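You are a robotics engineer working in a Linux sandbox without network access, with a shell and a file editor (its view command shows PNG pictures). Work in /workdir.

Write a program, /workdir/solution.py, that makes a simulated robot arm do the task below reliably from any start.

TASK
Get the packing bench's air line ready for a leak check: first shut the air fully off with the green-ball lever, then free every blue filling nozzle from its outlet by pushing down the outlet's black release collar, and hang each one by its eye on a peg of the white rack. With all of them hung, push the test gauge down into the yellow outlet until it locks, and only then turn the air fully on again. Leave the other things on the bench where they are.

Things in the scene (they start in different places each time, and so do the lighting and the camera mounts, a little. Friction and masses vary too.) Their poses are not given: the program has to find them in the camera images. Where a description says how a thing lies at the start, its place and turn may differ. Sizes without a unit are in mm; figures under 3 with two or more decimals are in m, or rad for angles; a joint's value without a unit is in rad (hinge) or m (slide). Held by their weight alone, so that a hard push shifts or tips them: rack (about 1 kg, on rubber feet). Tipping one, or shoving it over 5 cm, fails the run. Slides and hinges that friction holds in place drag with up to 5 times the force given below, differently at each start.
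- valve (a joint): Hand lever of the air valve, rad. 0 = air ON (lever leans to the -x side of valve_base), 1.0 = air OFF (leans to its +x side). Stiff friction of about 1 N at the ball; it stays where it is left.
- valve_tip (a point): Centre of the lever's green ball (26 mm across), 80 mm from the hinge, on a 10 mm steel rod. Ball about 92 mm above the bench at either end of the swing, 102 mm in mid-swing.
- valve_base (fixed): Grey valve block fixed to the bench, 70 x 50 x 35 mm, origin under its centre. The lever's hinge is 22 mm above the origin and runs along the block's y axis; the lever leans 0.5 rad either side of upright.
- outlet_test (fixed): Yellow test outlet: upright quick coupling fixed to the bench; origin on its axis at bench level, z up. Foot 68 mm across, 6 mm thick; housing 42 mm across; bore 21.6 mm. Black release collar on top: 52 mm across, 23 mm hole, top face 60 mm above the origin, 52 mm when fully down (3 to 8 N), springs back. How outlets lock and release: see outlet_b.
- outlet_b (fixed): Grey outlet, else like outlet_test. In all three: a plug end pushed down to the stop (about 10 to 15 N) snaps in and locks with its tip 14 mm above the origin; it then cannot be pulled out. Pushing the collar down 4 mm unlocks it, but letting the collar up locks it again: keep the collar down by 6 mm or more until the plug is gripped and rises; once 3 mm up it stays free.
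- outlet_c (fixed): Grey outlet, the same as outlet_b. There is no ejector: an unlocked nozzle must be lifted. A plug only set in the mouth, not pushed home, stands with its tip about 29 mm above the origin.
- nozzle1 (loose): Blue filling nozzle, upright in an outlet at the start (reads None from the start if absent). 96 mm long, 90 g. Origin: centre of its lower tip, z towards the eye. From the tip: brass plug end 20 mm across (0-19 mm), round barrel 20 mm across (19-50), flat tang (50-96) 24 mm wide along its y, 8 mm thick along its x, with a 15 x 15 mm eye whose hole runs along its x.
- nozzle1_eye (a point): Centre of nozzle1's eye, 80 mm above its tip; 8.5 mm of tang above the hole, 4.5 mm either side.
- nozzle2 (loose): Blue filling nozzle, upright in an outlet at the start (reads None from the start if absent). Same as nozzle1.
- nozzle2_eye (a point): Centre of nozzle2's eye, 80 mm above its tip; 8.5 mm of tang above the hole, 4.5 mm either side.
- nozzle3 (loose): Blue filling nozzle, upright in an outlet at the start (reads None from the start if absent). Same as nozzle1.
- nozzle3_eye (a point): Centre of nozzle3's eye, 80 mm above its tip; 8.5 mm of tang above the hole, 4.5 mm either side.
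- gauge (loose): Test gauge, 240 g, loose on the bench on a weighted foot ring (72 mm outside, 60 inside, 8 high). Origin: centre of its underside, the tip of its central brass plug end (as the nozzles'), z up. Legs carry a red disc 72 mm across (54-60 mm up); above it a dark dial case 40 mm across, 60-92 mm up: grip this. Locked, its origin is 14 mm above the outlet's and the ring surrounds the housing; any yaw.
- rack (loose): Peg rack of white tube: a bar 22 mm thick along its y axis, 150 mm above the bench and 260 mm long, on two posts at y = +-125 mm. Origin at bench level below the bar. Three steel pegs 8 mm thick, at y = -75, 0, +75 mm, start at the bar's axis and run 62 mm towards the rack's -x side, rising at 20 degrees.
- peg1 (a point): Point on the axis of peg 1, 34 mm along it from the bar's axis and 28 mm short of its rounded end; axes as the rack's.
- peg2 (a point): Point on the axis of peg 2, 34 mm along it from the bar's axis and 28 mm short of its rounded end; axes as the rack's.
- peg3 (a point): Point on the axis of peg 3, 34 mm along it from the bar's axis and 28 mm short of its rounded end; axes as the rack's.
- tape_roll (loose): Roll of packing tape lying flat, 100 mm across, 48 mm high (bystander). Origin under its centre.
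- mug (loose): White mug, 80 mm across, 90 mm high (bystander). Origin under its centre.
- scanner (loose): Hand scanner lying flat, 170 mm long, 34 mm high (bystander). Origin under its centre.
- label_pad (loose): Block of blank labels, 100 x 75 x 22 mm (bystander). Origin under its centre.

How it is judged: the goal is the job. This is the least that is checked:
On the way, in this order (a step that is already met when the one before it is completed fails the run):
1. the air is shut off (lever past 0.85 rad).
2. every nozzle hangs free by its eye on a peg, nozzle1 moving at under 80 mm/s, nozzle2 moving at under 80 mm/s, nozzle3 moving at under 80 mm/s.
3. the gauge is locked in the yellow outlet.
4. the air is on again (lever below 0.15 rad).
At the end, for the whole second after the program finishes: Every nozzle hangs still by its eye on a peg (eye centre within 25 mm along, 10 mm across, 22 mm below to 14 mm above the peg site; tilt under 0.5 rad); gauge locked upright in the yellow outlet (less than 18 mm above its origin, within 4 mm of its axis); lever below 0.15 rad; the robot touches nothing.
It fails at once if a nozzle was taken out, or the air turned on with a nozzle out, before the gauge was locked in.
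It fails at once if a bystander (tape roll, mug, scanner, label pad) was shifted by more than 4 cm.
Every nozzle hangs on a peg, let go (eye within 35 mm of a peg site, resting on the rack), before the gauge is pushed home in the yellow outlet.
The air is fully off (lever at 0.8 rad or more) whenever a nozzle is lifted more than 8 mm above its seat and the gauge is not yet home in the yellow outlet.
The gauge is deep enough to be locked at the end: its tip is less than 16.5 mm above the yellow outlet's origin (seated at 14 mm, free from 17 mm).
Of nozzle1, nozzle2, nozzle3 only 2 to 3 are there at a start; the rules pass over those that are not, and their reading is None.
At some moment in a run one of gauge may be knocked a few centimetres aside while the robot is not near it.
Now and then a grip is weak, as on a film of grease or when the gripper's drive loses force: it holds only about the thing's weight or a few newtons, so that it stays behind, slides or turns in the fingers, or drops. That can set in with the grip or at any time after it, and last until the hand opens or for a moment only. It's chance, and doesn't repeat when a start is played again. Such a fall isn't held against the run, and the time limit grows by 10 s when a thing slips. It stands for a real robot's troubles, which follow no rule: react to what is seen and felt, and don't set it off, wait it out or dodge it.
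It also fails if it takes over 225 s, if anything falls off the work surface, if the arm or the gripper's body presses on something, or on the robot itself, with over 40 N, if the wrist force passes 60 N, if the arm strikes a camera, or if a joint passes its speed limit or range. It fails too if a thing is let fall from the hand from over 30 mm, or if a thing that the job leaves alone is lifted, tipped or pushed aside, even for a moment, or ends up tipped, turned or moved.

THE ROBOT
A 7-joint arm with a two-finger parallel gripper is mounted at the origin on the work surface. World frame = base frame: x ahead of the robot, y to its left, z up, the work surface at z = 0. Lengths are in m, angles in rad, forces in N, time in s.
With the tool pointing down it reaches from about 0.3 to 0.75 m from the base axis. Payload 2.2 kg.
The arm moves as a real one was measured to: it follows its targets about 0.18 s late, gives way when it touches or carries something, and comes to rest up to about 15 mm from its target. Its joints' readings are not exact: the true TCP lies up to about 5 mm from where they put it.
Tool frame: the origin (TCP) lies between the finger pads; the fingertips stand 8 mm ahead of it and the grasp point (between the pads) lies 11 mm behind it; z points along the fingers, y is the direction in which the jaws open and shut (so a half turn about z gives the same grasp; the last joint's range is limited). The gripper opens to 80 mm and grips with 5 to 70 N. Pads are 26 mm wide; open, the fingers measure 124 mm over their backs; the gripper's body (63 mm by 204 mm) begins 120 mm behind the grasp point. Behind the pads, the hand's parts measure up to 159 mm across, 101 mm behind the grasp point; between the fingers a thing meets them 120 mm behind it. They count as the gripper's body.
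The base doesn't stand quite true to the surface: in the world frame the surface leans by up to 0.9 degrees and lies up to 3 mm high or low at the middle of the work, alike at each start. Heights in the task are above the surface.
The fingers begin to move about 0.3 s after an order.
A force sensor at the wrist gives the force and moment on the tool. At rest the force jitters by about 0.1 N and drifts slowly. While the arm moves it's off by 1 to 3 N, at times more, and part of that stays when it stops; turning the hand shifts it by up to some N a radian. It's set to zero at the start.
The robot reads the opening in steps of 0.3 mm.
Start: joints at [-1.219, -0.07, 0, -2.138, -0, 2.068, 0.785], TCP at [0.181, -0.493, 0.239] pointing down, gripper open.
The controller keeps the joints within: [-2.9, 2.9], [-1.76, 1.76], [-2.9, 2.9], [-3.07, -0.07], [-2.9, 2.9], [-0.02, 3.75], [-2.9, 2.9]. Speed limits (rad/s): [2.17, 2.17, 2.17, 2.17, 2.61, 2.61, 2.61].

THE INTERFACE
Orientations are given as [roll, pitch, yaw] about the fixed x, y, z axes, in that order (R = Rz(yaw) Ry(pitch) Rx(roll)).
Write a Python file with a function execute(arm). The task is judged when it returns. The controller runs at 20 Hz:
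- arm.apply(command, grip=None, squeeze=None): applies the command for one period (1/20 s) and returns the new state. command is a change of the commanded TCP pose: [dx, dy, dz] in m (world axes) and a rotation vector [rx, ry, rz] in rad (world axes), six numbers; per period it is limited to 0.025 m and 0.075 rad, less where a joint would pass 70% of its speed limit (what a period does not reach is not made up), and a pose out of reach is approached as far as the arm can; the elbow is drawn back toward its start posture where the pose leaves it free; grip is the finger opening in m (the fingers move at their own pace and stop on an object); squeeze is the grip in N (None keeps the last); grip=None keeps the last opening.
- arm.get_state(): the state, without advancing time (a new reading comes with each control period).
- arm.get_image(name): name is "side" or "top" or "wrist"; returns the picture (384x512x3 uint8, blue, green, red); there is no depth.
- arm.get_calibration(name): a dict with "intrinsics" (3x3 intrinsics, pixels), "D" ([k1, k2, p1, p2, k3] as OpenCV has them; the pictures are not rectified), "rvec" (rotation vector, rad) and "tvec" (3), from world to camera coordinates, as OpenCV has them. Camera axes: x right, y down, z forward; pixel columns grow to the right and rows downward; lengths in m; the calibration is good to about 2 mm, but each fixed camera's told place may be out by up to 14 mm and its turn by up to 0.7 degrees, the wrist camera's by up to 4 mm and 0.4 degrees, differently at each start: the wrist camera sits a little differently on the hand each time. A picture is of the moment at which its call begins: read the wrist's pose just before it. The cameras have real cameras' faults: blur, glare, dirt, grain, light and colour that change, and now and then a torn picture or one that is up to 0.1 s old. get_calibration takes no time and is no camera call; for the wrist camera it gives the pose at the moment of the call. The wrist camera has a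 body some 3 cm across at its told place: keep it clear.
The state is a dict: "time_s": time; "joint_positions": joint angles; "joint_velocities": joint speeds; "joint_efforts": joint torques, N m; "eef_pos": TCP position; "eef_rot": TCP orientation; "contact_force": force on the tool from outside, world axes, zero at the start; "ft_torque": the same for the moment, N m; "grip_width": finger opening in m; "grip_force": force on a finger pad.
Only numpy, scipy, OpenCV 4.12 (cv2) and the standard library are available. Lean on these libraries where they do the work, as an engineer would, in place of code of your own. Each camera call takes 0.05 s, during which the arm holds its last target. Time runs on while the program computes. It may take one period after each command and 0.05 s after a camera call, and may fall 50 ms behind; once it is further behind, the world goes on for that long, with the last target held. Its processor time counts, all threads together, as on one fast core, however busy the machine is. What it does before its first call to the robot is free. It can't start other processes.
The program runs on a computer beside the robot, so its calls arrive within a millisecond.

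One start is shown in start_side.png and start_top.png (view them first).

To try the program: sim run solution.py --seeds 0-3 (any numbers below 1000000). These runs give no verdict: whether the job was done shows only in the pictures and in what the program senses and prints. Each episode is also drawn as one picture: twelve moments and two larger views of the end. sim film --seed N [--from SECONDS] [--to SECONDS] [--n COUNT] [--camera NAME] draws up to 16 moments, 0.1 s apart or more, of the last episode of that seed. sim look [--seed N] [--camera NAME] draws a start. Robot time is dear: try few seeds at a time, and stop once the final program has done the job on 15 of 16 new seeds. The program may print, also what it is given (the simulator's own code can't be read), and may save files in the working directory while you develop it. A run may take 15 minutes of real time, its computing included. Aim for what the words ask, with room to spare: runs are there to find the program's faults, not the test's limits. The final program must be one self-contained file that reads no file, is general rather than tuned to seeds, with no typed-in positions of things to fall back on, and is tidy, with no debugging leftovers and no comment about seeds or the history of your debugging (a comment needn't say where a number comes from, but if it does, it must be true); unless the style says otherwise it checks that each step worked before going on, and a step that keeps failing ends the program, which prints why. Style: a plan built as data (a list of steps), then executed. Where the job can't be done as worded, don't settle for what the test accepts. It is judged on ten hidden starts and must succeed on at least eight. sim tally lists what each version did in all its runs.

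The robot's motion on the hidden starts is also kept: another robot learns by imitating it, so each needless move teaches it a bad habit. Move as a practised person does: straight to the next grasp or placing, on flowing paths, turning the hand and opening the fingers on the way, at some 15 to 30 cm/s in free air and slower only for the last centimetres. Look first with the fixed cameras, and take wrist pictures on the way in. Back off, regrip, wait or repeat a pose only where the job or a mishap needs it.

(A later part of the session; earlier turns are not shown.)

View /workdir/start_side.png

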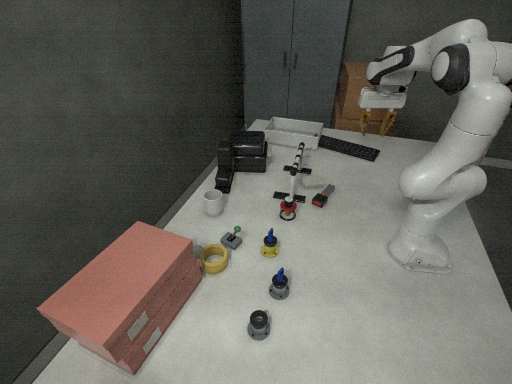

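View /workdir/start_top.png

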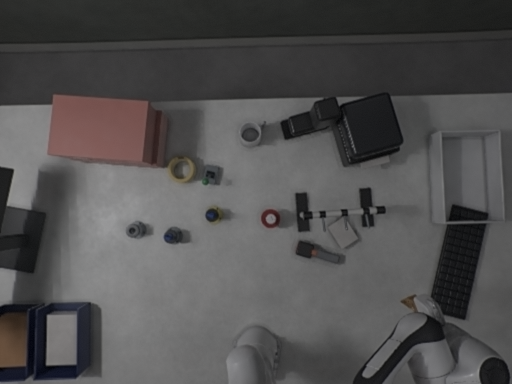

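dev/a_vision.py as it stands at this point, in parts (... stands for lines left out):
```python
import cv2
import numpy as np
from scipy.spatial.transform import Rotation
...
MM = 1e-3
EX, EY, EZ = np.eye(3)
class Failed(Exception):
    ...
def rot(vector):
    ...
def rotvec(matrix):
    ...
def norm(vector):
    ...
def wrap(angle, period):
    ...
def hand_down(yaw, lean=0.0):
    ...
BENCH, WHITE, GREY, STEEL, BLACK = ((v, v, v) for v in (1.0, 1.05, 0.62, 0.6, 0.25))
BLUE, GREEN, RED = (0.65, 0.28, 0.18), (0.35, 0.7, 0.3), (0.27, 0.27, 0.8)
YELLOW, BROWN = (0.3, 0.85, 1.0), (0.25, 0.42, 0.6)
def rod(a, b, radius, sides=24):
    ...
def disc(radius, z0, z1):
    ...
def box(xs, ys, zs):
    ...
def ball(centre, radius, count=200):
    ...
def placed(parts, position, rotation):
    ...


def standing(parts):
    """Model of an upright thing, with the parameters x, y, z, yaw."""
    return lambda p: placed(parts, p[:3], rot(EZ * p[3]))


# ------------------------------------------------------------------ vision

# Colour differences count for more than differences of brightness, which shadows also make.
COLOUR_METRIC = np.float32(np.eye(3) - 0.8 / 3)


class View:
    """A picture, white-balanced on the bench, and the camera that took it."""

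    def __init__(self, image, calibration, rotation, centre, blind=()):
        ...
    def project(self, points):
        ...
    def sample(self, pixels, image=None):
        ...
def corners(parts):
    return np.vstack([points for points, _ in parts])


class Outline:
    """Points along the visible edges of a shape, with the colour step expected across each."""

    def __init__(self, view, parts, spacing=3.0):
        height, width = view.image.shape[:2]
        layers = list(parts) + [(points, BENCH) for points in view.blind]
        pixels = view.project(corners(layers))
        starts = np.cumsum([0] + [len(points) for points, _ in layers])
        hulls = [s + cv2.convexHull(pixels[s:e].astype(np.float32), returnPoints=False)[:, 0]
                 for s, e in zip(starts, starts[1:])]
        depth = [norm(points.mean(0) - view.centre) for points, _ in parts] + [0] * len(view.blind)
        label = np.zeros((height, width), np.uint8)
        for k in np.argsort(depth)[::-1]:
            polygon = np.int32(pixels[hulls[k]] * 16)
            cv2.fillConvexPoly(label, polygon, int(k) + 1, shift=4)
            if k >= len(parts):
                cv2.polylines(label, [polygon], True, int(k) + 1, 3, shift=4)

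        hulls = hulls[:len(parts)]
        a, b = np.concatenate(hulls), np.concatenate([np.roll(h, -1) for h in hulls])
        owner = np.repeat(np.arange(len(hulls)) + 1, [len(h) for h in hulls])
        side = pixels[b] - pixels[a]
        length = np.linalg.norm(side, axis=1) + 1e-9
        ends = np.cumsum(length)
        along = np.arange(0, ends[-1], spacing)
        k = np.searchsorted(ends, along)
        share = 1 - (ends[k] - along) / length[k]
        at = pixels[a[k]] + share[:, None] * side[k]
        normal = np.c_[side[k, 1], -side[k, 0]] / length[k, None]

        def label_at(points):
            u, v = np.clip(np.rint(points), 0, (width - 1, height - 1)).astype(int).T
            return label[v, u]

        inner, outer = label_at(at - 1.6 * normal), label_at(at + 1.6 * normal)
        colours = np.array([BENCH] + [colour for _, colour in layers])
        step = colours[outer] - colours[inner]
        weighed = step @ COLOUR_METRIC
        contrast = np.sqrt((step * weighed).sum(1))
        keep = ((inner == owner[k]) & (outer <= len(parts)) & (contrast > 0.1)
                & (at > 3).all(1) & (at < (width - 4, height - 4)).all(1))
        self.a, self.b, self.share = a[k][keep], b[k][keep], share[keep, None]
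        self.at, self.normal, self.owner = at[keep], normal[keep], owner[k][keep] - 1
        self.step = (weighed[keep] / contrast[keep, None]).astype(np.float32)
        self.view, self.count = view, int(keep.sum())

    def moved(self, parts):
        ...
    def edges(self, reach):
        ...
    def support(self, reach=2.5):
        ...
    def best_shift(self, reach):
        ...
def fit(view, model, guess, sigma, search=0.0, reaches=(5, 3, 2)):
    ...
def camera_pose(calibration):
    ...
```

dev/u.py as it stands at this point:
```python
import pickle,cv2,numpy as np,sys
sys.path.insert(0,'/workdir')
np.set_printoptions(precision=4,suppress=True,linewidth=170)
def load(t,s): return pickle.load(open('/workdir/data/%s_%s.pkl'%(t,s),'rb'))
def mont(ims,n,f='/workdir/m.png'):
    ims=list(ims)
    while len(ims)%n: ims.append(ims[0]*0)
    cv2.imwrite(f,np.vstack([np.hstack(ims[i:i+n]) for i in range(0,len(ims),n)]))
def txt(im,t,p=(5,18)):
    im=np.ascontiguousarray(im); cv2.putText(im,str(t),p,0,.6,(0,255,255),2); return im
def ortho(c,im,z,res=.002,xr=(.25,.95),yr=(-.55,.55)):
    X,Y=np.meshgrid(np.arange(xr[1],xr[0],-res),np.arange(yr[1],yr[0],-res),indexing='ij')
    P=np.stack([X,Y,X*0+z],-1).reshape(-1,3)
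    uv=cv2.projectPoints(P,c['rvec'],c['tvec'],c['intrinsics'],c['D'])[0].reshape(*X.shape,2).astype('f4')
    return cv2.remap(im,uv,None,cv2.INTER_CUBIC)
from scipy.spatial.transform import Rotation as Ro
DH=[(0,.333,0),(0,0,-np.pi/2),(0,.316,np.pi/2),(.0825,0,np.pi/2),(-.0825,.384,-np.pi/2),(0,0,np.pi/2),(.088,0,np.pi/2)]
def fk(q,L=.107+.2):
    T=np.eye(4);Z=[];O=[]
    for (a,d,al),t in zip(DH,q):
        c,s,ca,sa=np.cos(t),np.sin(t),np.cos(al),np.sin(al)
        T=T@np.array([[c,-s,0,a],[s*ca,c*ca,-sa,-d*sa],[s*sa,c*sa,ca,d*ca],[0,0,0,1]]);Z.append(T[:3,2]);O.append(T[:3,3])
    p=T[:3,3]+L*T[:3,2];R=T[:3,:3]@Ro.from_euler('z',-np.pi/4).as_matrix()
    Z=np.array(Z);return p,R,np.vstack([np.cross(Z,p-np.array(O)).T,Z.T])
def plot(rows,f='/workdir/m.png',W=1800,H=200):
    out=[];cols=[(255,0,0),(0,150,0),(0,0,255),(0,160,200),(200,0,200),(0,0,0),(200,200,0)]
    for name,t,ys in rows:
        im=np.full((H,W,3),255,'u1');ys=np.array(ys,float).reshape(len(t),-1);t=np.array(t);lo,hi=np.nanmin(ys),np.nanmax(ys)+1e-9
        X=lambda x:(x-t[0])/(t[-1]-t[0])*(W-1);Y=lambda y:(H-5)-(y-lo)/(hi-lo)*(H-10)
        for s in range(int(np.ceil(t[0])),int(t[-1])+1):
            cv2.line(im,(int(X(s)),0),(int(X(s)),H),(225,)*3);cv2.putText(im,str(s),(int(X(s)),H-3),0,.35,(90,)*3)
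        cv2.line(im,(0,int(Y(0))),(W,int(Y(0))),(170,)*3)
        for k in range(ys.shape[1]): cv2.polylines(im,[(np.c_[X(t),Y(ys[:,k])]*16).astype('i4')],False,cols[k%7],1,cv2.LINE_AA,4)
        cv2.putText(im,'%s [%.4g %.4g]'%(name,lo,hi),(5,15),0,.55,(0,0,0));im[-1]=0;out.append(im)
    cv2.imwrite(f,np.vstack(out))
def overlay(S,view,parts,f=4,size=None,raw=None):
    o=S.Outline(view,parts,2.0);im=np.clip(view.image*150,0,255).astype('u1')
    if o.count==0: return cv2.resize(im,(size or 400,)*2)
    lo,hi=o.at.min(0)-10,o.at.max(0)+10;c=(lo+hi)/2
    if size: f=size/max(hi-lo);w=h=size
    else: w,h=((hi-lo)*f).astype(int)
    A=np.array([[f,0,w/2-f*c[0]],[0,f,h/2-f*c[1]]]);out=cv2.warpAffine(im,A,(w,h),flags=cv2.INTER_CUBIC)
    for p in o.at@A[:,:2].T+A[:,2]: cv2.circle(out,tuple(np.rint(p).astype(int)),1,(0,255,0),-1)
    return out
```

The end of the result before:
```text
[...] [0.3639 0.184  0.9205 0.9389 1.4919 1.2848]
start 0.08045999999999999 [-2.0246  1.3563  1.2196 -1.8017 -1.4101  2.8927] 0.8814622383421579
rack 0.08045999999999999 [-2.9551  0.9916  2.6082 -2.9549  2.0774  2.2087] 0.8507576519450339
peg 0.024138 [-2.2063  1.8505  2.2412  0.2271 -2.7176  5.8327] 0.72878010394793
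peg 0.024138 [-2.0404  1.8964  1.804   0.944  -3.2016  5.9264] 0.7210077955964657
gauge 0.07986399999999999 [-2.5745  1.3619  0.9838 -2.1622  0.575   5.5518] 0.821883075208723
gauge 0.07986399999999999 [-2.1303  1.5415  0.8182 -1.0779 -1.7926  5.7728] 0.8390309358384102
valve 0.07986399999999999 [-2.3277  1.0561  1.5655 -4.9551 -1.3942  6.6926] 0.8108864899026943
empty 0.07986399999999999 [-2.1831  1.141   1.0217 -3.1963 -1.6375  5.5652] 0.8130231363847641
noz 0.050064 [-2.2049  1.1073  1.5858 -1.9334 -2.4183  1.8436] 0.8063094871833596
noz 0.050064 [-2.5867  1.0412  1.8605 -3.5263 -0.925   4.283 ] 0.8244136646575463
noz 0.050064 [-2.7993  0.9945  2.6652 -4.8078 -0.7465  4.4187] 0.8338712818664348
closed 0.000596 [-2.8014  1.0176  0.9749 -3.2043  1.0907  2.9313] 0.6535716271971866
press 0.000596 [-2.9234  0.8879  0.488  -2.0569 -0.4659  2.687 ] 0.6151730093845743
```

```bash
cd /workdir/dev; cat > g2.py <<'E'
from u import *
import a_vision as S, time
from a_vision import *
def fingers(w):
    z=np.arange(0,106,15.);t=1.4+.61*z-.00248*z*z
    return [(np.array([(x,s*(w*500+.2+y),8.3-d) for d,th in zip(z,t) for x in (-14.4,10.4) for y in (0,th)])*MM,BROWN) for s in (-1,1)]
L,I=load('p1',2)
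X=np.array([-2.0246,1.3563,1.2196,-1.8017,-1.4101,2.8927])*MM
def mk(k):
    t,s,c,im=I[k];R=Ro.from_euler('xyz',s['eef_rot']).as_matrix();Rc,C=camera_pose(c);Rc=R.T@Rc;C=R.T@(C-s['eef_pos'])
    E=rot(X[3:]);Rc=E.T@Rc;C=C-E.T@X[:3]
    return View(im,c,R@Rc,R@C+s['eef_pos'],[p for p,_ in placed(fingers(s['grip_width']),s['eef_pos'],R)])
def rack(g):
    sl,sr,c0,c1,cr,pl,fl,fw,fh=g*1e3
    P=[]
    for y in (-75,0,75):
        P.append((rod((0,y-sl,150),(0,y+sl,150),sr),BLACK));d=np.array([-np.cos(.349),0,np.sin(.349)]);o=np.array([0,y,150])
        P.append((np.vstack([rod(o+d*sr,o+d*(pl-4),4,12),ball(o+d*(pl-4),4,40)]),STEEL))
    for s in (-1,1):
        P+=[(rod((0,s*c0,150),(0,s*c1,150),cr),BLACK),(rod((0,s*sl,150),(0,s*(75-sl),150),11),WHITE),(rod((0,s*(75+sl),150),(0,s*c0,150),11),WHITE),(box((-fl,fl),(s*125-fw,s*125+fw),(0,fh)),BLACK),(rod((0,s*125,fh),(0,s*125,136),11),WHITE)]
    return P
ims=[]
for k in (1,2,3):
    v=mk(k);g=np.array([10,12.5,111,139,14,62,70,20,8])*MM
    t=time.time();p,q=fit(v,standing(rack(g)),[.556,-.305,0,-.05],[.01,.01,.005,.05],.025,(8,5,3,2));print(p,q,time.time()-t)
    x,q=fit(v,lambda x:standing(rack(x[4:]))(x),np.r_[p,g],[.01,.01,.005,.05]+[.003]*9,0,(6,4,3,2,2));print(x*1e3,q)
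    ims.append(overlay(S,v,standing(rack(x[4:]))(x),size=900))
def outlet(g,noz):
    P=[(disc(26,60-g[0]*1e3,60),BLACK),(disc(21,6,60-g[0]*1e3),GREY),(disc(34,0,6),GREY)]
    if noz:P+=[(disc(10,60,64),BLUE),(box((-4,4),(-12,12),(64,110)),BLUE)]
    return P
for k,xy,noz,yaw in ((7,(.608,.298),0,0),(8,(.608,.298),0,0),(9,(.608,.298),0,0),(8,(.536,.188),1,-.3),(9,(.536,.188),1,-.3),(10,(.536,.188),1,-.3),(10,(.452,.257),1,-.9)):
    v=mk(k);g=np.array([.01]);t=time.time()
    p,q=fit(v,standing(outlet(g,noz)),[*xy,0,yaw],[.01,.01,.004,.3*noz],.025);print(p,q,time.time()-t)
    x,q=fit(v,lambda x:standing(outlet(x[4:],noz))(x),np.r_[p,g],[.01,.01,.005,.2*noz,.005],0,(3,2,2));print('   ',x*1e3,q)
    ims.append(overlay(S,v,standing(outlet(x[4:],noz))(x),size=450))
def gauge(g): return [(disc(36,54,60),RED),(disc(20,60,92),BLACK),(disc(g[0]*1e3,92,92.5),WHITE)]
for k in (4,5):
    v=mk(k);x,q=fit(v,lambda x:standing(gauge(x[4:]))(x),[.601,-.008,0,0,.018],[.01,.01,.005,0,.002],.025);print(x*1e3,q);ims.append(overlay(S,v,standing(gauge(x[4:]))(x),size=450))
def valve(g):
    d=np.array([-np.sin(.5),0,np.cos(.5)]);o=np.array([0,0,22])
    return [(box((-35,35),(-25,25),(0,35)),GREY),(rod((0,-g[0]*1e3,g[2]*1e3),(0,g[0]*1e3,g[2]*1e3),g[1]*1e3),BLACK),(ball(o+80*d,13),GREEN),(rod(o+d*28,o+d*68,5,12),STEEL)]
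for k in (4,6,9):
    v=mk(k);g=np.array([.016,.012,.036]);p,q=fit(v,standing(valve(g)),[.645,.12,0,-.3],[.01,.01,.004,.3],.025,(8,5,3,2));print(p,q)
    x,q=fit(v,lambda x:standing(valve(x[4:]))(x),np.r_[p,g],[.01,.01,.005,.1,.003,.003,.003]);print(x*1e3,q);ims.append(overlay(S,v,standing(valve(x[4:]))(x),size=450))
mont(ims[3:],4,'../m2.png');mont([i[200:700] for i in ims[:3]],2)
E
python3 g2.py
```

View /workdir/m.png

View /workdir/m2.png

```text
[ 0.5508 -0.3019 -0.006  -0.0478] 0.6550724707091977 0.10108327865600586
[ 550.8119 -302.3872   -6.3871  -48.6368   10.893    12.5528  110.2506  139.9722   14.056    62.1399   63.7291   21.3802   11.3466] 0.8504729755314627
[ 0.5519 -0.2999 -0.0046 -0.0461] 0.6371747576787677 0.1279621124267578
[ 551.792  -300.2168   -4.9605  -47.3907   10.8572   12.599   110.0494  139.6912   14.0304   62.0364   62.9601   21.0076   11.2553] 0.8440696513918168
[ 0.5518 -0.2984 -0.0044 -0.0445] 0.6001228121825863 0.08835172653198242
[ 551.7302 -298.8706   -5.1173  -45.6148   10.8635   12.6729  110.1052  139.8065   14.1461   61.9826   62.9805   21.4841    9.5796] 0.8497958982391587
[ 0.6032  0.2985 -0.0014  0.    ] 0.7685422221029126 0.027362823486328125
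    [603.1643 298.486   -1.4597   0.      10.4786] 0.7781185106759612
[ 0.6018  0.2988 -0.0058  0.    ] 0.6399760273340632 0.026699066162109375
    [601.7792 299.2683  -7.0606   0.       4.2571] 0.7187190629676763
[ 0.6007  0.3009 -0.0065  0.    ] 0.6829367725044457 0.04587984085083008
    [600.6924 300.5738  -6.1611   0.       4.7352] 0.752373105048151
[ 0.5321  0.1898 -0.0035 -0.3214] 0.621177431758638 0.028679609298706055
    [ 531.8985  189.7019   -4.2145 -373.1197    9.2763] 0.6365303283330471
[ 0.5307  0.1908 -0.0039 -0.3948] 0.5962064026236219 0.03197526931762695
    [ 530.8244  190.7566   -4.0449 -412.1434    9.1302] 0.5893144784315116
[ 0.5311  0.1908 -0.0055 -0.2574] 0.6223362037770599 0.04794573783874512
    [ 531.0136  190.1203   -6.9956 -232.5386    1.7892] 0.7434480413444972
[ 0.4415  0.2549 -0.0062 -0.7491] 0.6308689550175347 0.03235054016113281
    [ 443.1682  255.6996   -5.0268 -762.8463    2.1641] 0.7458852857429288
[595.1436 -13.1087  -8.1288   0.      17.9962] 0.8667357135891456
[593.7581 -12.3604  -7.8274   0.      18.0162] 0.846104987411363
[ 0.641   0.1153  0.0009 -0.3518] 0.4553937893552811
[ 640.9735  114.5335    2.1189 -351.476    14.9162   11.6905   34.0684] 0.48730675416054037
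[ 0.6424  0.1208 -0.0022 -0.2788] 0.6070225943603471
[ 642.4343  121.0005   -2.3396 -278.2421   14.9551   12.0772   34.8347] 0.5986577496730318
[ 0.6422  0.1202 -0.0111 -0.2393] 0.5575716719101349
[ 642.2892  120.0208  -11.8335 -238.9876   14.844    12.2191   33.7095] 0.6048731335701184
```

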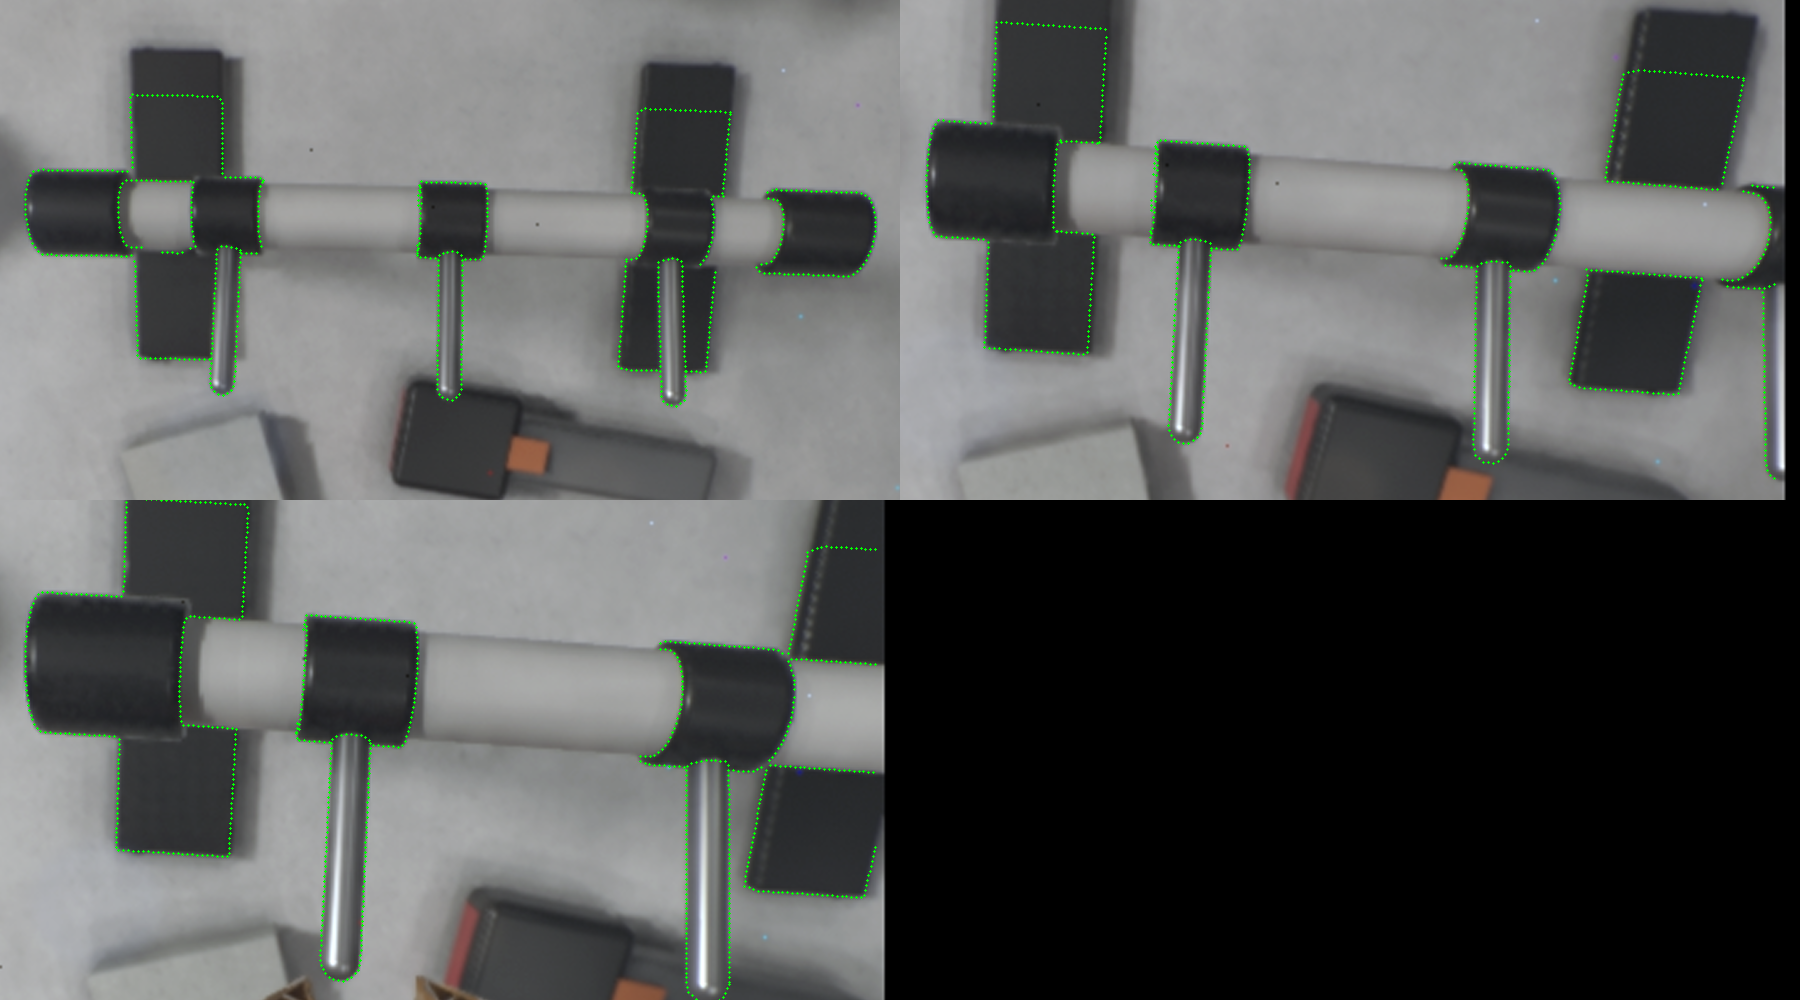

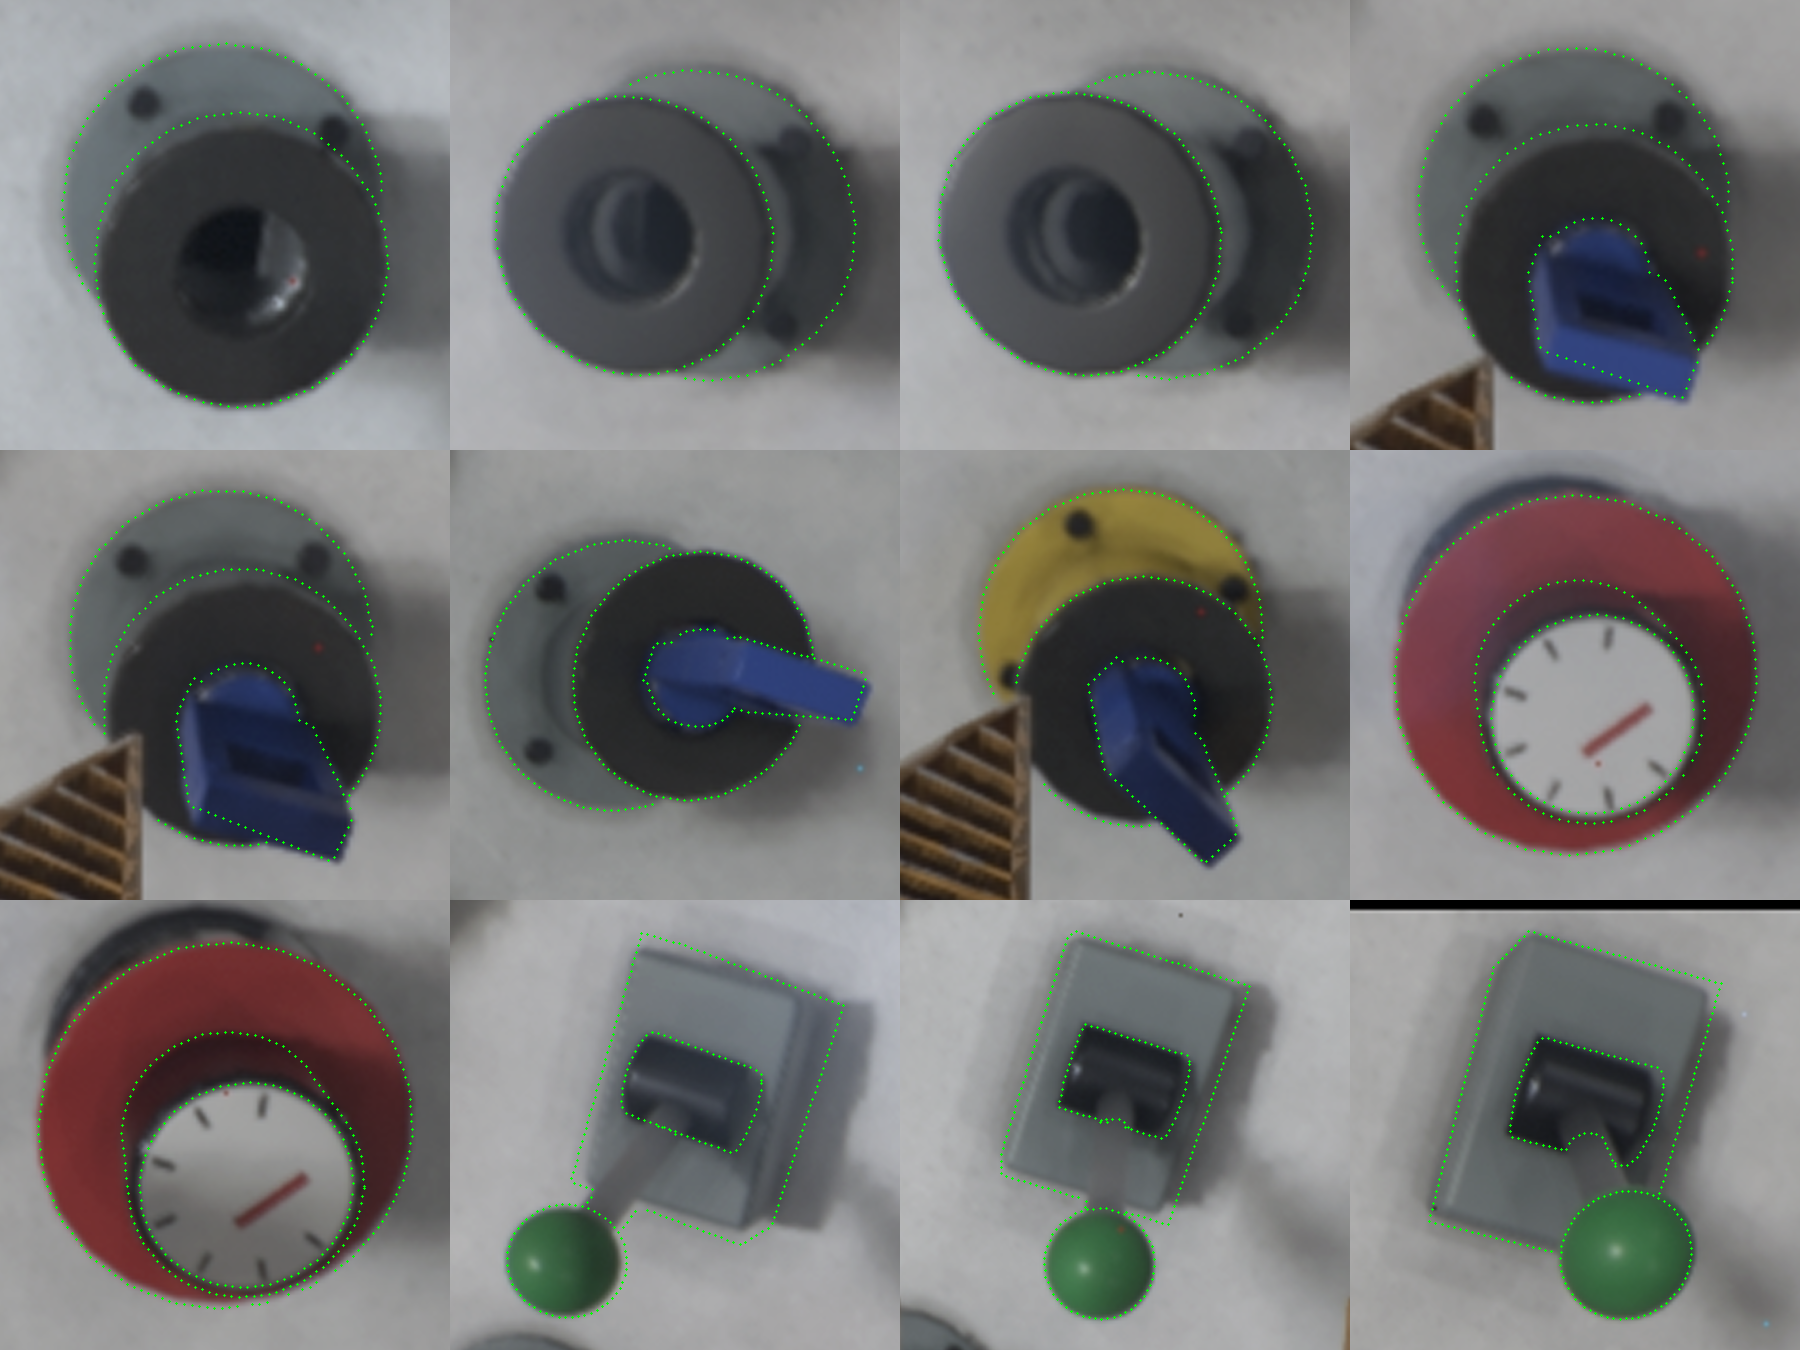

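```bash
cd /workdir/dev; python3 - <<'E'
s=open('a_vision.py').read()
new='''
PEG_YS = (75, 0, -75)
PEG_SLOPE = np.radians(20)
PEG_AXIS = np.array([-np.cos(PEG_SLOPE), 0, np.sin(PEG_SLOPE)])


def peg_point(y, along):
    """Point on a peg's axis in the rack's frame, in mm."""
    return np.array([0, y, 150]) + along * PEG_AXIS


def rack_shape():
    parts = []
    for y in PEG_YS:
        peg = [rod(peg_point(y, 12), peg_point(y, 58), 4, 12), ball(peg_point(y, 58), 4, 40)]
        parts += [(rod((0, y - 11, 150), (0, y + 11, 150), 12.5), BLACK), (np.vstack(peg), STEEL)]
    for s in (-1, 1):
        parts += [(rod((0, s * a, 150), (0, s * b, 150), r), colour) for a, b, r, colour in
                  ((11, 64, 11, WHITE), (86, 110, 11, WHITE), (110, 140, 14, BLACK))]
        parts += [(box((-63, 88), (s * 104, s * 146), (0, 11)), BLACK),
                  (rod((0, s * 125, 11), (0, s * 125, 136), 11, 12), WHITE)]
    return parts


def outlet_shape(colour):
    return [(disc(34, 0, 6), colour), (disc(21, 6, 56), colour), (disc(26, 56.5, 60), BLACK)]


def ball_centre(angle):
    """Centre of the lever's ball in the valve's frame, in mm."""
    return np.array([80 * np.sin(angle - 0.5), 0, 22 + 80 * np.cos(angle - 0.5)])


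def valve_model(p):
    """Parameters: x, y, z, yaw, lever angle."""
    lever = placed(LEVER, EZ * 22 * MM, rot(EY * (p[4] - 0.5)))
    return standing(VALVE_BLOCK + lever)(p)


def finger_shape(opening):
    """The two fingers in the tool frame, as the wrist camera sees them."""
    shift = EY * opening / 2
    return [(FINGER + shift, BROWN), ((FINGER + shift) * (1, -1, 1), BROWN)]


RACK = rack_shape()
VALVE_BLOCK = [(box((-35, 35), (-25, 25), (0, 35)), GREY), (rod((0, -15, 34.5), (0, 15, 34.5), 12), BLACK)]
LEVER = [(rod((0, 0, 28), (0, 0, 68), 5, 12), STEEL), (ball((0, 0, 80), 13), GREEN)]
GAUGE = [(disc(36, 54, 60), RED), (disc(20, 60, 92), BLACK), (disc(18, 92, 92.5), WHITE)]
TANG = [(box((-4, 4), (-12, 12), (50, 96)), BLUE)]
SEATED_NOZZLE = [(disc(10, 60, 64), BLUE)] + placed(TANG, EZ * 14 * MM, np.eye(3))
FINGER = np.array([(x, 0.2 + y, 8.3 - back) for back in range(0, 106, 15) for x in (-14.4, 10.4)
                   for y in (0, 1.4 + 0.61 * back - 0.00248 * back ** 2)]) * MM


# ------------------------------------------------------------------ vision
'''
s=s.replace("\n# ------------------------------------------------------------------ vision\n",new)
s=s.replace("def __init__(self, view, parts, spacing=3.0):","def __init__(self, view, parts):").replace("np.arange(0, ends[-1], spacing)","np.arange(0, ends[-1], max(2.0, ends[-1] / 450))")
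open('a_vision.py','w').write(s)
E
sed -i 's/S.Outline(view,parts,2.0)/S.Outline(view,parts)/' u.py
cat > b_survey.py <<'E'


# ------------------------------------------- survey with the fixed cameras

CELL = 4 * MM
GRID = np.stack(np.meshgrid(np.arange(0.2, 0.9, CELL), np.arange(-0.62, 0.62, CELL), indexing="ij"), -1)
IN_REACH = np.abs(np.linalg.norm(GRID, axis=2) - 0.55) < 0.27


def fixed_view(arm, name, frames=3):
    pictures = np.sort([arm.get_image(name) for _ in range(frames)], axis=0)
    calibration = arm.get_calibration(name)
    return View(pictures[frames // 2], calibration, *camera_pose(calibration))


class BenchMap:
    """A fixed camera's colour features, laid out on the bench grid at any height."""

    def __init__(self, view):
        self.view, self.pixels = view, {}
        small = cv2.resize(view.image, None, fx=0.25, fy=0.25, interpolation=cv2.INTER_AREA)
        bench = cv2.medianBlur(np.uint8(np.clip(small * 100, 0, 255)), 17).astype(np.float32) / 100
        bench = cv2.resize(cv2.GaussianBlur(bench, (5, 5), 0), view.image.shape[1::-1])
        b, g, r = cv2.split(cv2.GaussianBlur(view.image, (3, 3), 0.6) / np.maximum(bench, 0.2))
        self.features = {"dark": 1 - (b + g + r) / 3, "blue": b - np.maximum(g, r), "green": g - np.maximum(b, r),
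                         "red": r - g - np.abs(g - b), "yellow": np.minimum(g, r) - b}

    def at(self, feature, height):
        if height not in self.pixels:
            points = np.dstack([GRID, np.full(GRID.shape[:2], height * MM)])
            self.pixels[height] = self.view.project(points.reshape(-1, 3)).reshape(GRID.shape)
        return self.view.sample(self.pixels[height], self.features[feature])

    def ring(self, feature, height, inner, outer):
        """Mean of a feature over a ring round each cell."""
        return cv2.filter2D(self.at(feature, height), -1, ring_kernel(inner, outer))

    def spot(self, feature, height, inner, outer):
        """How far a feature within a ring stands out from what is round it."""
        around = cv2.filter2D(np.maximum(self.at(feature, height), 0), -1, ring_kernel(outer + 10, outer + 26))
        return np.maximum(self.ring(feature, height, inner, outer) - 2 * around, 0)


def ring_kernel(inner, outer):
    n = int(outer * MM / CELL)
    r = np.hypot(*np.mgrid[-n:n + 1, -n:n + 1]) * CELL / MM
    kernel = np.float32((r >= inner) & (r <= outer))
    return kernel / kernel.sum()


def peak(score, avoid=(), clearance=0.06):
    """Place and value of the best cell that is in reach and away from the places in `avoid`."""
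    allowed = IN_REACH.copy()
    for place in avoid:
        allowed &= np.linalg.norm(GRID - place[:2], axis=2) > clearance
    cell = np.unravel_index(np.argmax(np.where(allowed, score, -np.inf)), score.shape)
    return GRID[cell].copy(), float(score[cell])


def thing_scores(bench):
    collar = np.maximum(bench.ring("dark", 58, 12, 24) - bench.ring("dark", 58, 44, 56), 0)
    return {"ball": bench.spot("green", 92, 0, 11),
            "gauge": bench.spot("red", 58, 22, 34),
            "nozzle": bench.spot("blue", 88, 0, 11),
            "yellow": np.sqrt(np.maximum(bench.ring("yellow", 10, 18, 34), 0) * collar)
            * (bench.ring("yellow", 30, 0, 60) < 0.6 * bench.ring("yellow", 10, 18, 34))}


def combined_scores(top, side):
    """Scores of both cameras added, the side camera's shifted to agree with the top camera's."""
    upper, lateral = thing_scores(top), thing_scores(side)
    n = 14
    match = sum(cv2.matchTemplate(np.pad(lateral[k] * IN_REACH, n), upper[k] * IN_REACH, cv2.TM_CCORR_NORMED)
                for k in upper)
    shift = n - np.array(np.unravel_index(np.argmax(match), match.shape))
    return {k: upper[k] + np.minimum(cv2.dilate(np.roll(lateral[k], shift, (0, 1)), np.ones((3, 3))),
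                                     0.03 + 4 * upper[k]) for k in upper}


def find_rack(top):
    """Match the black feet and the black and white bands of the bar, at every likely turn."""
    feet, bar = top.at("dark", 10), top.at("dark", 155)
    cells = np.mgrid[-46:47, -46:47].transpose(1, 2, 0) * CELL / MM
    best = (-np.inf, None)
    for yaw in np.arange(-0.7, 0.71, 0.1):
        x, y = (cells @ rot(EZ * yaw)[:2, :2]).transpose(2, 0, 1)
        y = np.abs(y)
        foot = (np.abs(x - 12) < 75) & (np.abs(y - 125) < 20)
        near_foot = (np.abs(x - 12) < 95) & (np.abs(y - 125) < 42) & ~foot
        on_bar = (np.abs(x) < 10) & (y < 140)
        band = on_bar & ((y < 11) | (np.abs(y - 75) < 11) | (y > 110))
        score = sum(cv2.filter2D(layer, -1, np.float32(dark / dark.sum() - light / light.sum()))
                    for layer, dark, light in ((feet, foot, near_foot), (bar, band, on_bar & ~band)))
        place, value = peak(score)
        best = max(best, (value, (*place, 0, yaw)))
    return fit(top.view, standing(RACK), best[1], (0.01, 0.01, 0, 0.1), reaches=(2, 2))[0]


def find_mug(top, avoid):
    """The mug is the best circle of its size that is not coloured."""
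    rim = cv2.resize(top.at("dark", 90), None, fx=1, fy=1)
    gx, gy = cv2.Sobel(rim, -1, 0, 1), cv2.Sobel(rim, -1, 1, 0)
    strength = gx * gx + gy * gy + 0.2 ** 2
    x, y = np.mgrid[-12:13, -12:13] * CELL / MM
    r2 = x * x + y * y + 1e-9
    on_rim = np.abs(np.sqrt(r2) - 37) < 6
    score = (cv2.filter2D((gx * gx - gy * gy) / strength, -1, np.float32(on_rim * (x * x - y * y) / r2))
             + cv2.filter2D(4 * gx * gy / strength, -1, np.float32(on_rim * x * y / r2))) / on_rim.sum()
    return peak(score * (top.ring("yellow", 48, 30, 50) < 0.08), avoid)
E
cat > t_survey.py <<'E'
from u import *
import time
exec(open('a_vision.py').read()+open('b_survey.py').read())
class A:
    def __init__(s,d): s.d=d;s.k=0
    def get_image(s,n): s.k+=1;return s.d[n][1][s.k%len(s.d[n][1])]
    def get_calibration(s,n): return s.d[n][0]
ims=[]
for sd in range(30):
    d=load('still',sd);a=A(d);t=time.time()
    top,side=BenchMap(fixed_view(a,'top')),BenchMap(fixed_view(a,'side'));sc=combined_scores(top,side);t1=time.time()-t
    im=ortho(d['top'][0],d['top'][1][0],.06,.0018,(.3,.9));px=lambda p:(int((.55-p[1])/.0018),int((.9-p[0])/.0018))
    out='%2d'%sd;al=[]
    for k,n,col in (('ball',1,(0,255,0)),('gauge',1,(0,0,255)),('yellow',1,(0,255,255)),('nozzle',3,(255,0,0))):
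        av=[];out+=' | '+k
        for i in range(n+1):
            p,v=peak(sc[k],av);av.append(p);out+=' %.3f'%v
            if i<n: cv2.circle(im,px(p),24 if k!='yellow' else 28,col,1);al.append(p)
    r=find_rack(top)
    for y in (-.14,.14): cv2.circle(im,px(r[:2]+rot(EZ*r[3])[:2,1]*y),6,(255,0,255),2)
    m,v=find_mug(top,al);cv2.circle(im,px(m),26,(255,255,255),1)
    print(out,'| mug %.2f %.2f'%(v,find_mug(top,al+[m])[1]),r,'%.2f %.2f'%(t1,time.time()-t));ims.append(txt(im,sd))
mont([cv2.resize(i,None,fx=.65,fy=.65,interpolation=cv2.INTER_AREA) for i in ims],5)
E
python3 t_survey.py
```

View /workdir/m.png

```text
 0 | ball 0.254 0.041 | gauge 0.514 0.030 | yellow 0.517 0.151 | nozzle 0.347 0.315 0.071 0.030 | mug 0.72 0.64 [ 0.5251 -0.2195  0.      0.009 ] 0.40 1.08
 1 | ball 0.349 0.012 | gauge 0.536 0.045 | yellow 0.595 0.128 | nozzle 0.302 0.297 0.107 0.075 | mug 0.70 0.66 [ 0.642  -0.1245  0.     -0.1126] 0.35 0.90
 2 | ball 0.332 0.030 | gauge 0.464 0.069 | yellow 0.534 0.115 | nozzle 0.334 0.293 0.014 0.012 | mug 0.78 0.75 [ 0.5572 -0.2942  0.     -0.0522] 0.36 0.93
 3 | ball 0.435 0.038 | gauge 0.541 0.086 | yellow 0.666 0.226 | nozzle 0.285 0.280 0.064 0.046 | mug 0.74 0.60 [ 0.5702 -0.1887  0.      0.201 ] 0.35 0.95
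 4 | ball 0.403 0.030 | gauge 0.548 0.064 | yellow 0.668 0.191 | nozzle 0.417 0.347 0.347 0.077 | mug 0.63 0.58 [ 0.5539 -0.1136  0.     -0.1741] 0.42 1.15
 5 | ball 0.369 0.008 | gauge 0.499 0.046 | yellow 0.503 0.186 | nozzle 0.386 0.326 0.299 0.055 | mug 0.74 0.59 [ 0.5596 -0.2648  0.     -0.1208] 0.44 1.10
 6 | ball 0.383 0.030 | gauge 0.551 0.060 | yellow 0.620 0.144 | nozzle 0.375 0.292 0.289 0.038 | mug 0.63 0.63 [ 0.6103 -0.1973  0.     -0.1987] 0.37 0.95
 7 | ball 0.339 0.083 | gauge 0.547 0.078 | yellow 0.588 0.252 | nozzle 0.322 0.274 0.055 0.042 | mug 0.75 0.61 [ 0.6669 -0.1467  0.     -0.0778] 0.35 0.88
 8 | ball 0.329 0.030 | gauge 0.483 0.040 | yellow 0.606 0.137 | nozzle 0.285 0.235 0.232 0.031 | mug 0.71 0.66 [ 0.5441 -0.3493  0.     -0.0913] 0.34 0.98
 9 | ball 0.380 0.044 | gauge 0.425 0.044 | yellow 0.444 0.133 | nozzle 0.327 0.270 0.269 0.049 | mug 0.66 0.53 [ 0.6808 -0.1243  0.     -0.1881] 0.32 0.91
10 | ball 0.326 0.054 | gauge 0.498 0.030 | yellow 0.596 0.139 | nozzle 0.376 0.345 0.043 0.039 | mug 0.74 0.65 [ 0.6637 -0.106   0.     -0.0335] 0.41 0.99
11 | ball 0.241 0.026 | gauge 0.286 0.026 | yellow 0.522 0.327 | nozzle 0.271 0.258 0.237 0.023 | mug 0.58 0.47 [ 0.4894 -0.3604  0.     -0.0329] 0.34 1.08
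12 | ball 0.300 0.030 | gauge 0.342 0.031 | yellow 0.641 0.143 | nozzle 0.350 0.283 0.270 0.036 | mug 0.72 0.65 [ 0.5598 -0.2668  0.     -0.1888] 0.38 0.90
13 | ball 0.374 0.043 | gauge 0.576 0.095 | yellow 0.559 0.159 | nozzle 0.254 0.243 0.033 0.030 | mug 0.67 0.64 [ 0.5784 -0.1816  0.     -0.091 ] 0.32 0.84
14 | ball 0.313 0.030 | gauge 0.177 0.036 | yellow 0.484 0.189 | nozzle 0.293 0.254 0.077 0.021 | mug 0.71 0.61 [ 0.5895 -0.1162  0.      0.2274] 0.35 0.97
15 | ball 0.294 0.030 | gauge 0.419 0.039 | yellow 0.514 0.138 | nozzle 0.368 0.321 0.037 0.030 | mug 0.78 0.74 [ 0.5347 -0.1762  0.     -0.0085] 0.32 0.86
16 | ball 0.262 0.030 | gauge 0.511 0.050 | yellow 0.554 0.128 | nozzle 0.399 0.271 0.033 0.032 | mug 0.77 0.47 [ 0.5611 -0.3255  0.     -0.1781] 0.33 0.86
17 | ball 0.340 0.053 | gauge 0.497 0.113 | yellow 0.488 0.170 | nozzle 0.292 0.226 0.097 0.067 | mug 0.72 0.60 [ 0.6908 -0.0971  0.     -0.0387] 0.36 0.86
18 | ball 0.359 0.031 | gauge 0.445 0.030 | yellow 0.516 0.137 | nozzle 0.447 0.338 0.061 0.051 | mug 0.79 0.73 [ 0.5835 -0.1526  0.     -0.0847] 0.31 0.86
19 | ball 0.308 0.033 | gauge 0.325 0.043 | yellow 0.465 0.139 | nozzle 0.252 0.230 0.031 0.030 | mug 0.67 0.65 [ 0.6795 -0.1245  0.     -0.066 ] 0.35 0.92
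20 | ball 0.335 0.040 | gauge 0.445 0.057 | yellow 0.607 0.147 | nozzle 0.415 0.282 0.070 0.065 | mug 0.88 0.74 [ 0.6332 -0.1025  0.      0.1078] 0.35 0.94
21 | ball 0.226 0.044 | gauge 0.416 0.030 | yellow 0.468 0.285 | nozzle 0.298 0.244 0.216 0.039 | mug 0.76 0.54 [ 0.5029 -0.2519  0.      0.0267] 0.40 1.01
22 | ball 0.308 0.068 | gauge 0.241 0.030 | yellow 0.566 0.255 | nozzle 0.442 0.330 0.329 0.042 | mug 0.78 0.54 [ 0.5014 -0.3162  0.      0.1778] 0.34 0.95
23 | ball 0.286 0.025 | gauge 0.473 0.035 | yellow 0.517 0.275 | nozzle 0.320 0.299 0.095 0.038 | mug 0.71 0.70 [ 0.5665 -0.2923  0.     -0.0058] 0.43 1.06
24 | ball 0.403 0.013 | gauge 0.511 0.040 | yellow 0.442 0.156 | nozzle 0.328 0.288 0.269 0.036 | mug 0.72 0.60 [ 0.5505 -0.2232  0.     -0.0821] 0.36 0.93
25 | ball 0.300 0.057 | gauge 0.520 0.051 | yellow 0.423 0.196 | nozzle 0.285 0.258 0.046 0.041 | mug 0.70 0.69 [ 0.5664 -0.3477  0.      0.0281] 0.48 1.09
26 | ball 0.297 0.030 | gauge 0.510 0.061 | yellow 0.540 0.291 | nozzle 0.302 0.291 0.267 0.038 | mug 0.69 0.58 [ 0.5275 -0.3438  0.      0.0815] 0.32 0.90
27 | ball 0.278 0.084 | gauge 0.568 0.040 | yellow 0.633 0.287 | nozzle 0.308 0.297 0.041 0.037 | mug 0.71 0.57 [ 0.6055 -0.1497  0.      0.2546] 0.33 0.85
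28 | ball 0.192 0.062 | gauge 0.495 0.048 | yellow 0.448 0.130 | nozzle 0.455 0.238 0.043 0.042 | mug 0.73 0.57 [ 0.5581 -0.3146  0.      0.055 ] 0.36 0.97
29 | ball 0.250 0.018 | gauge 0.421 0.030 | yellow 0.473 0.423 | nozzle 0.314 0.222 0.204 0.049 | mug 0.69 0.53 [ 0.5324 -0.1393  0.      0.0246] 0.37 0.92
```

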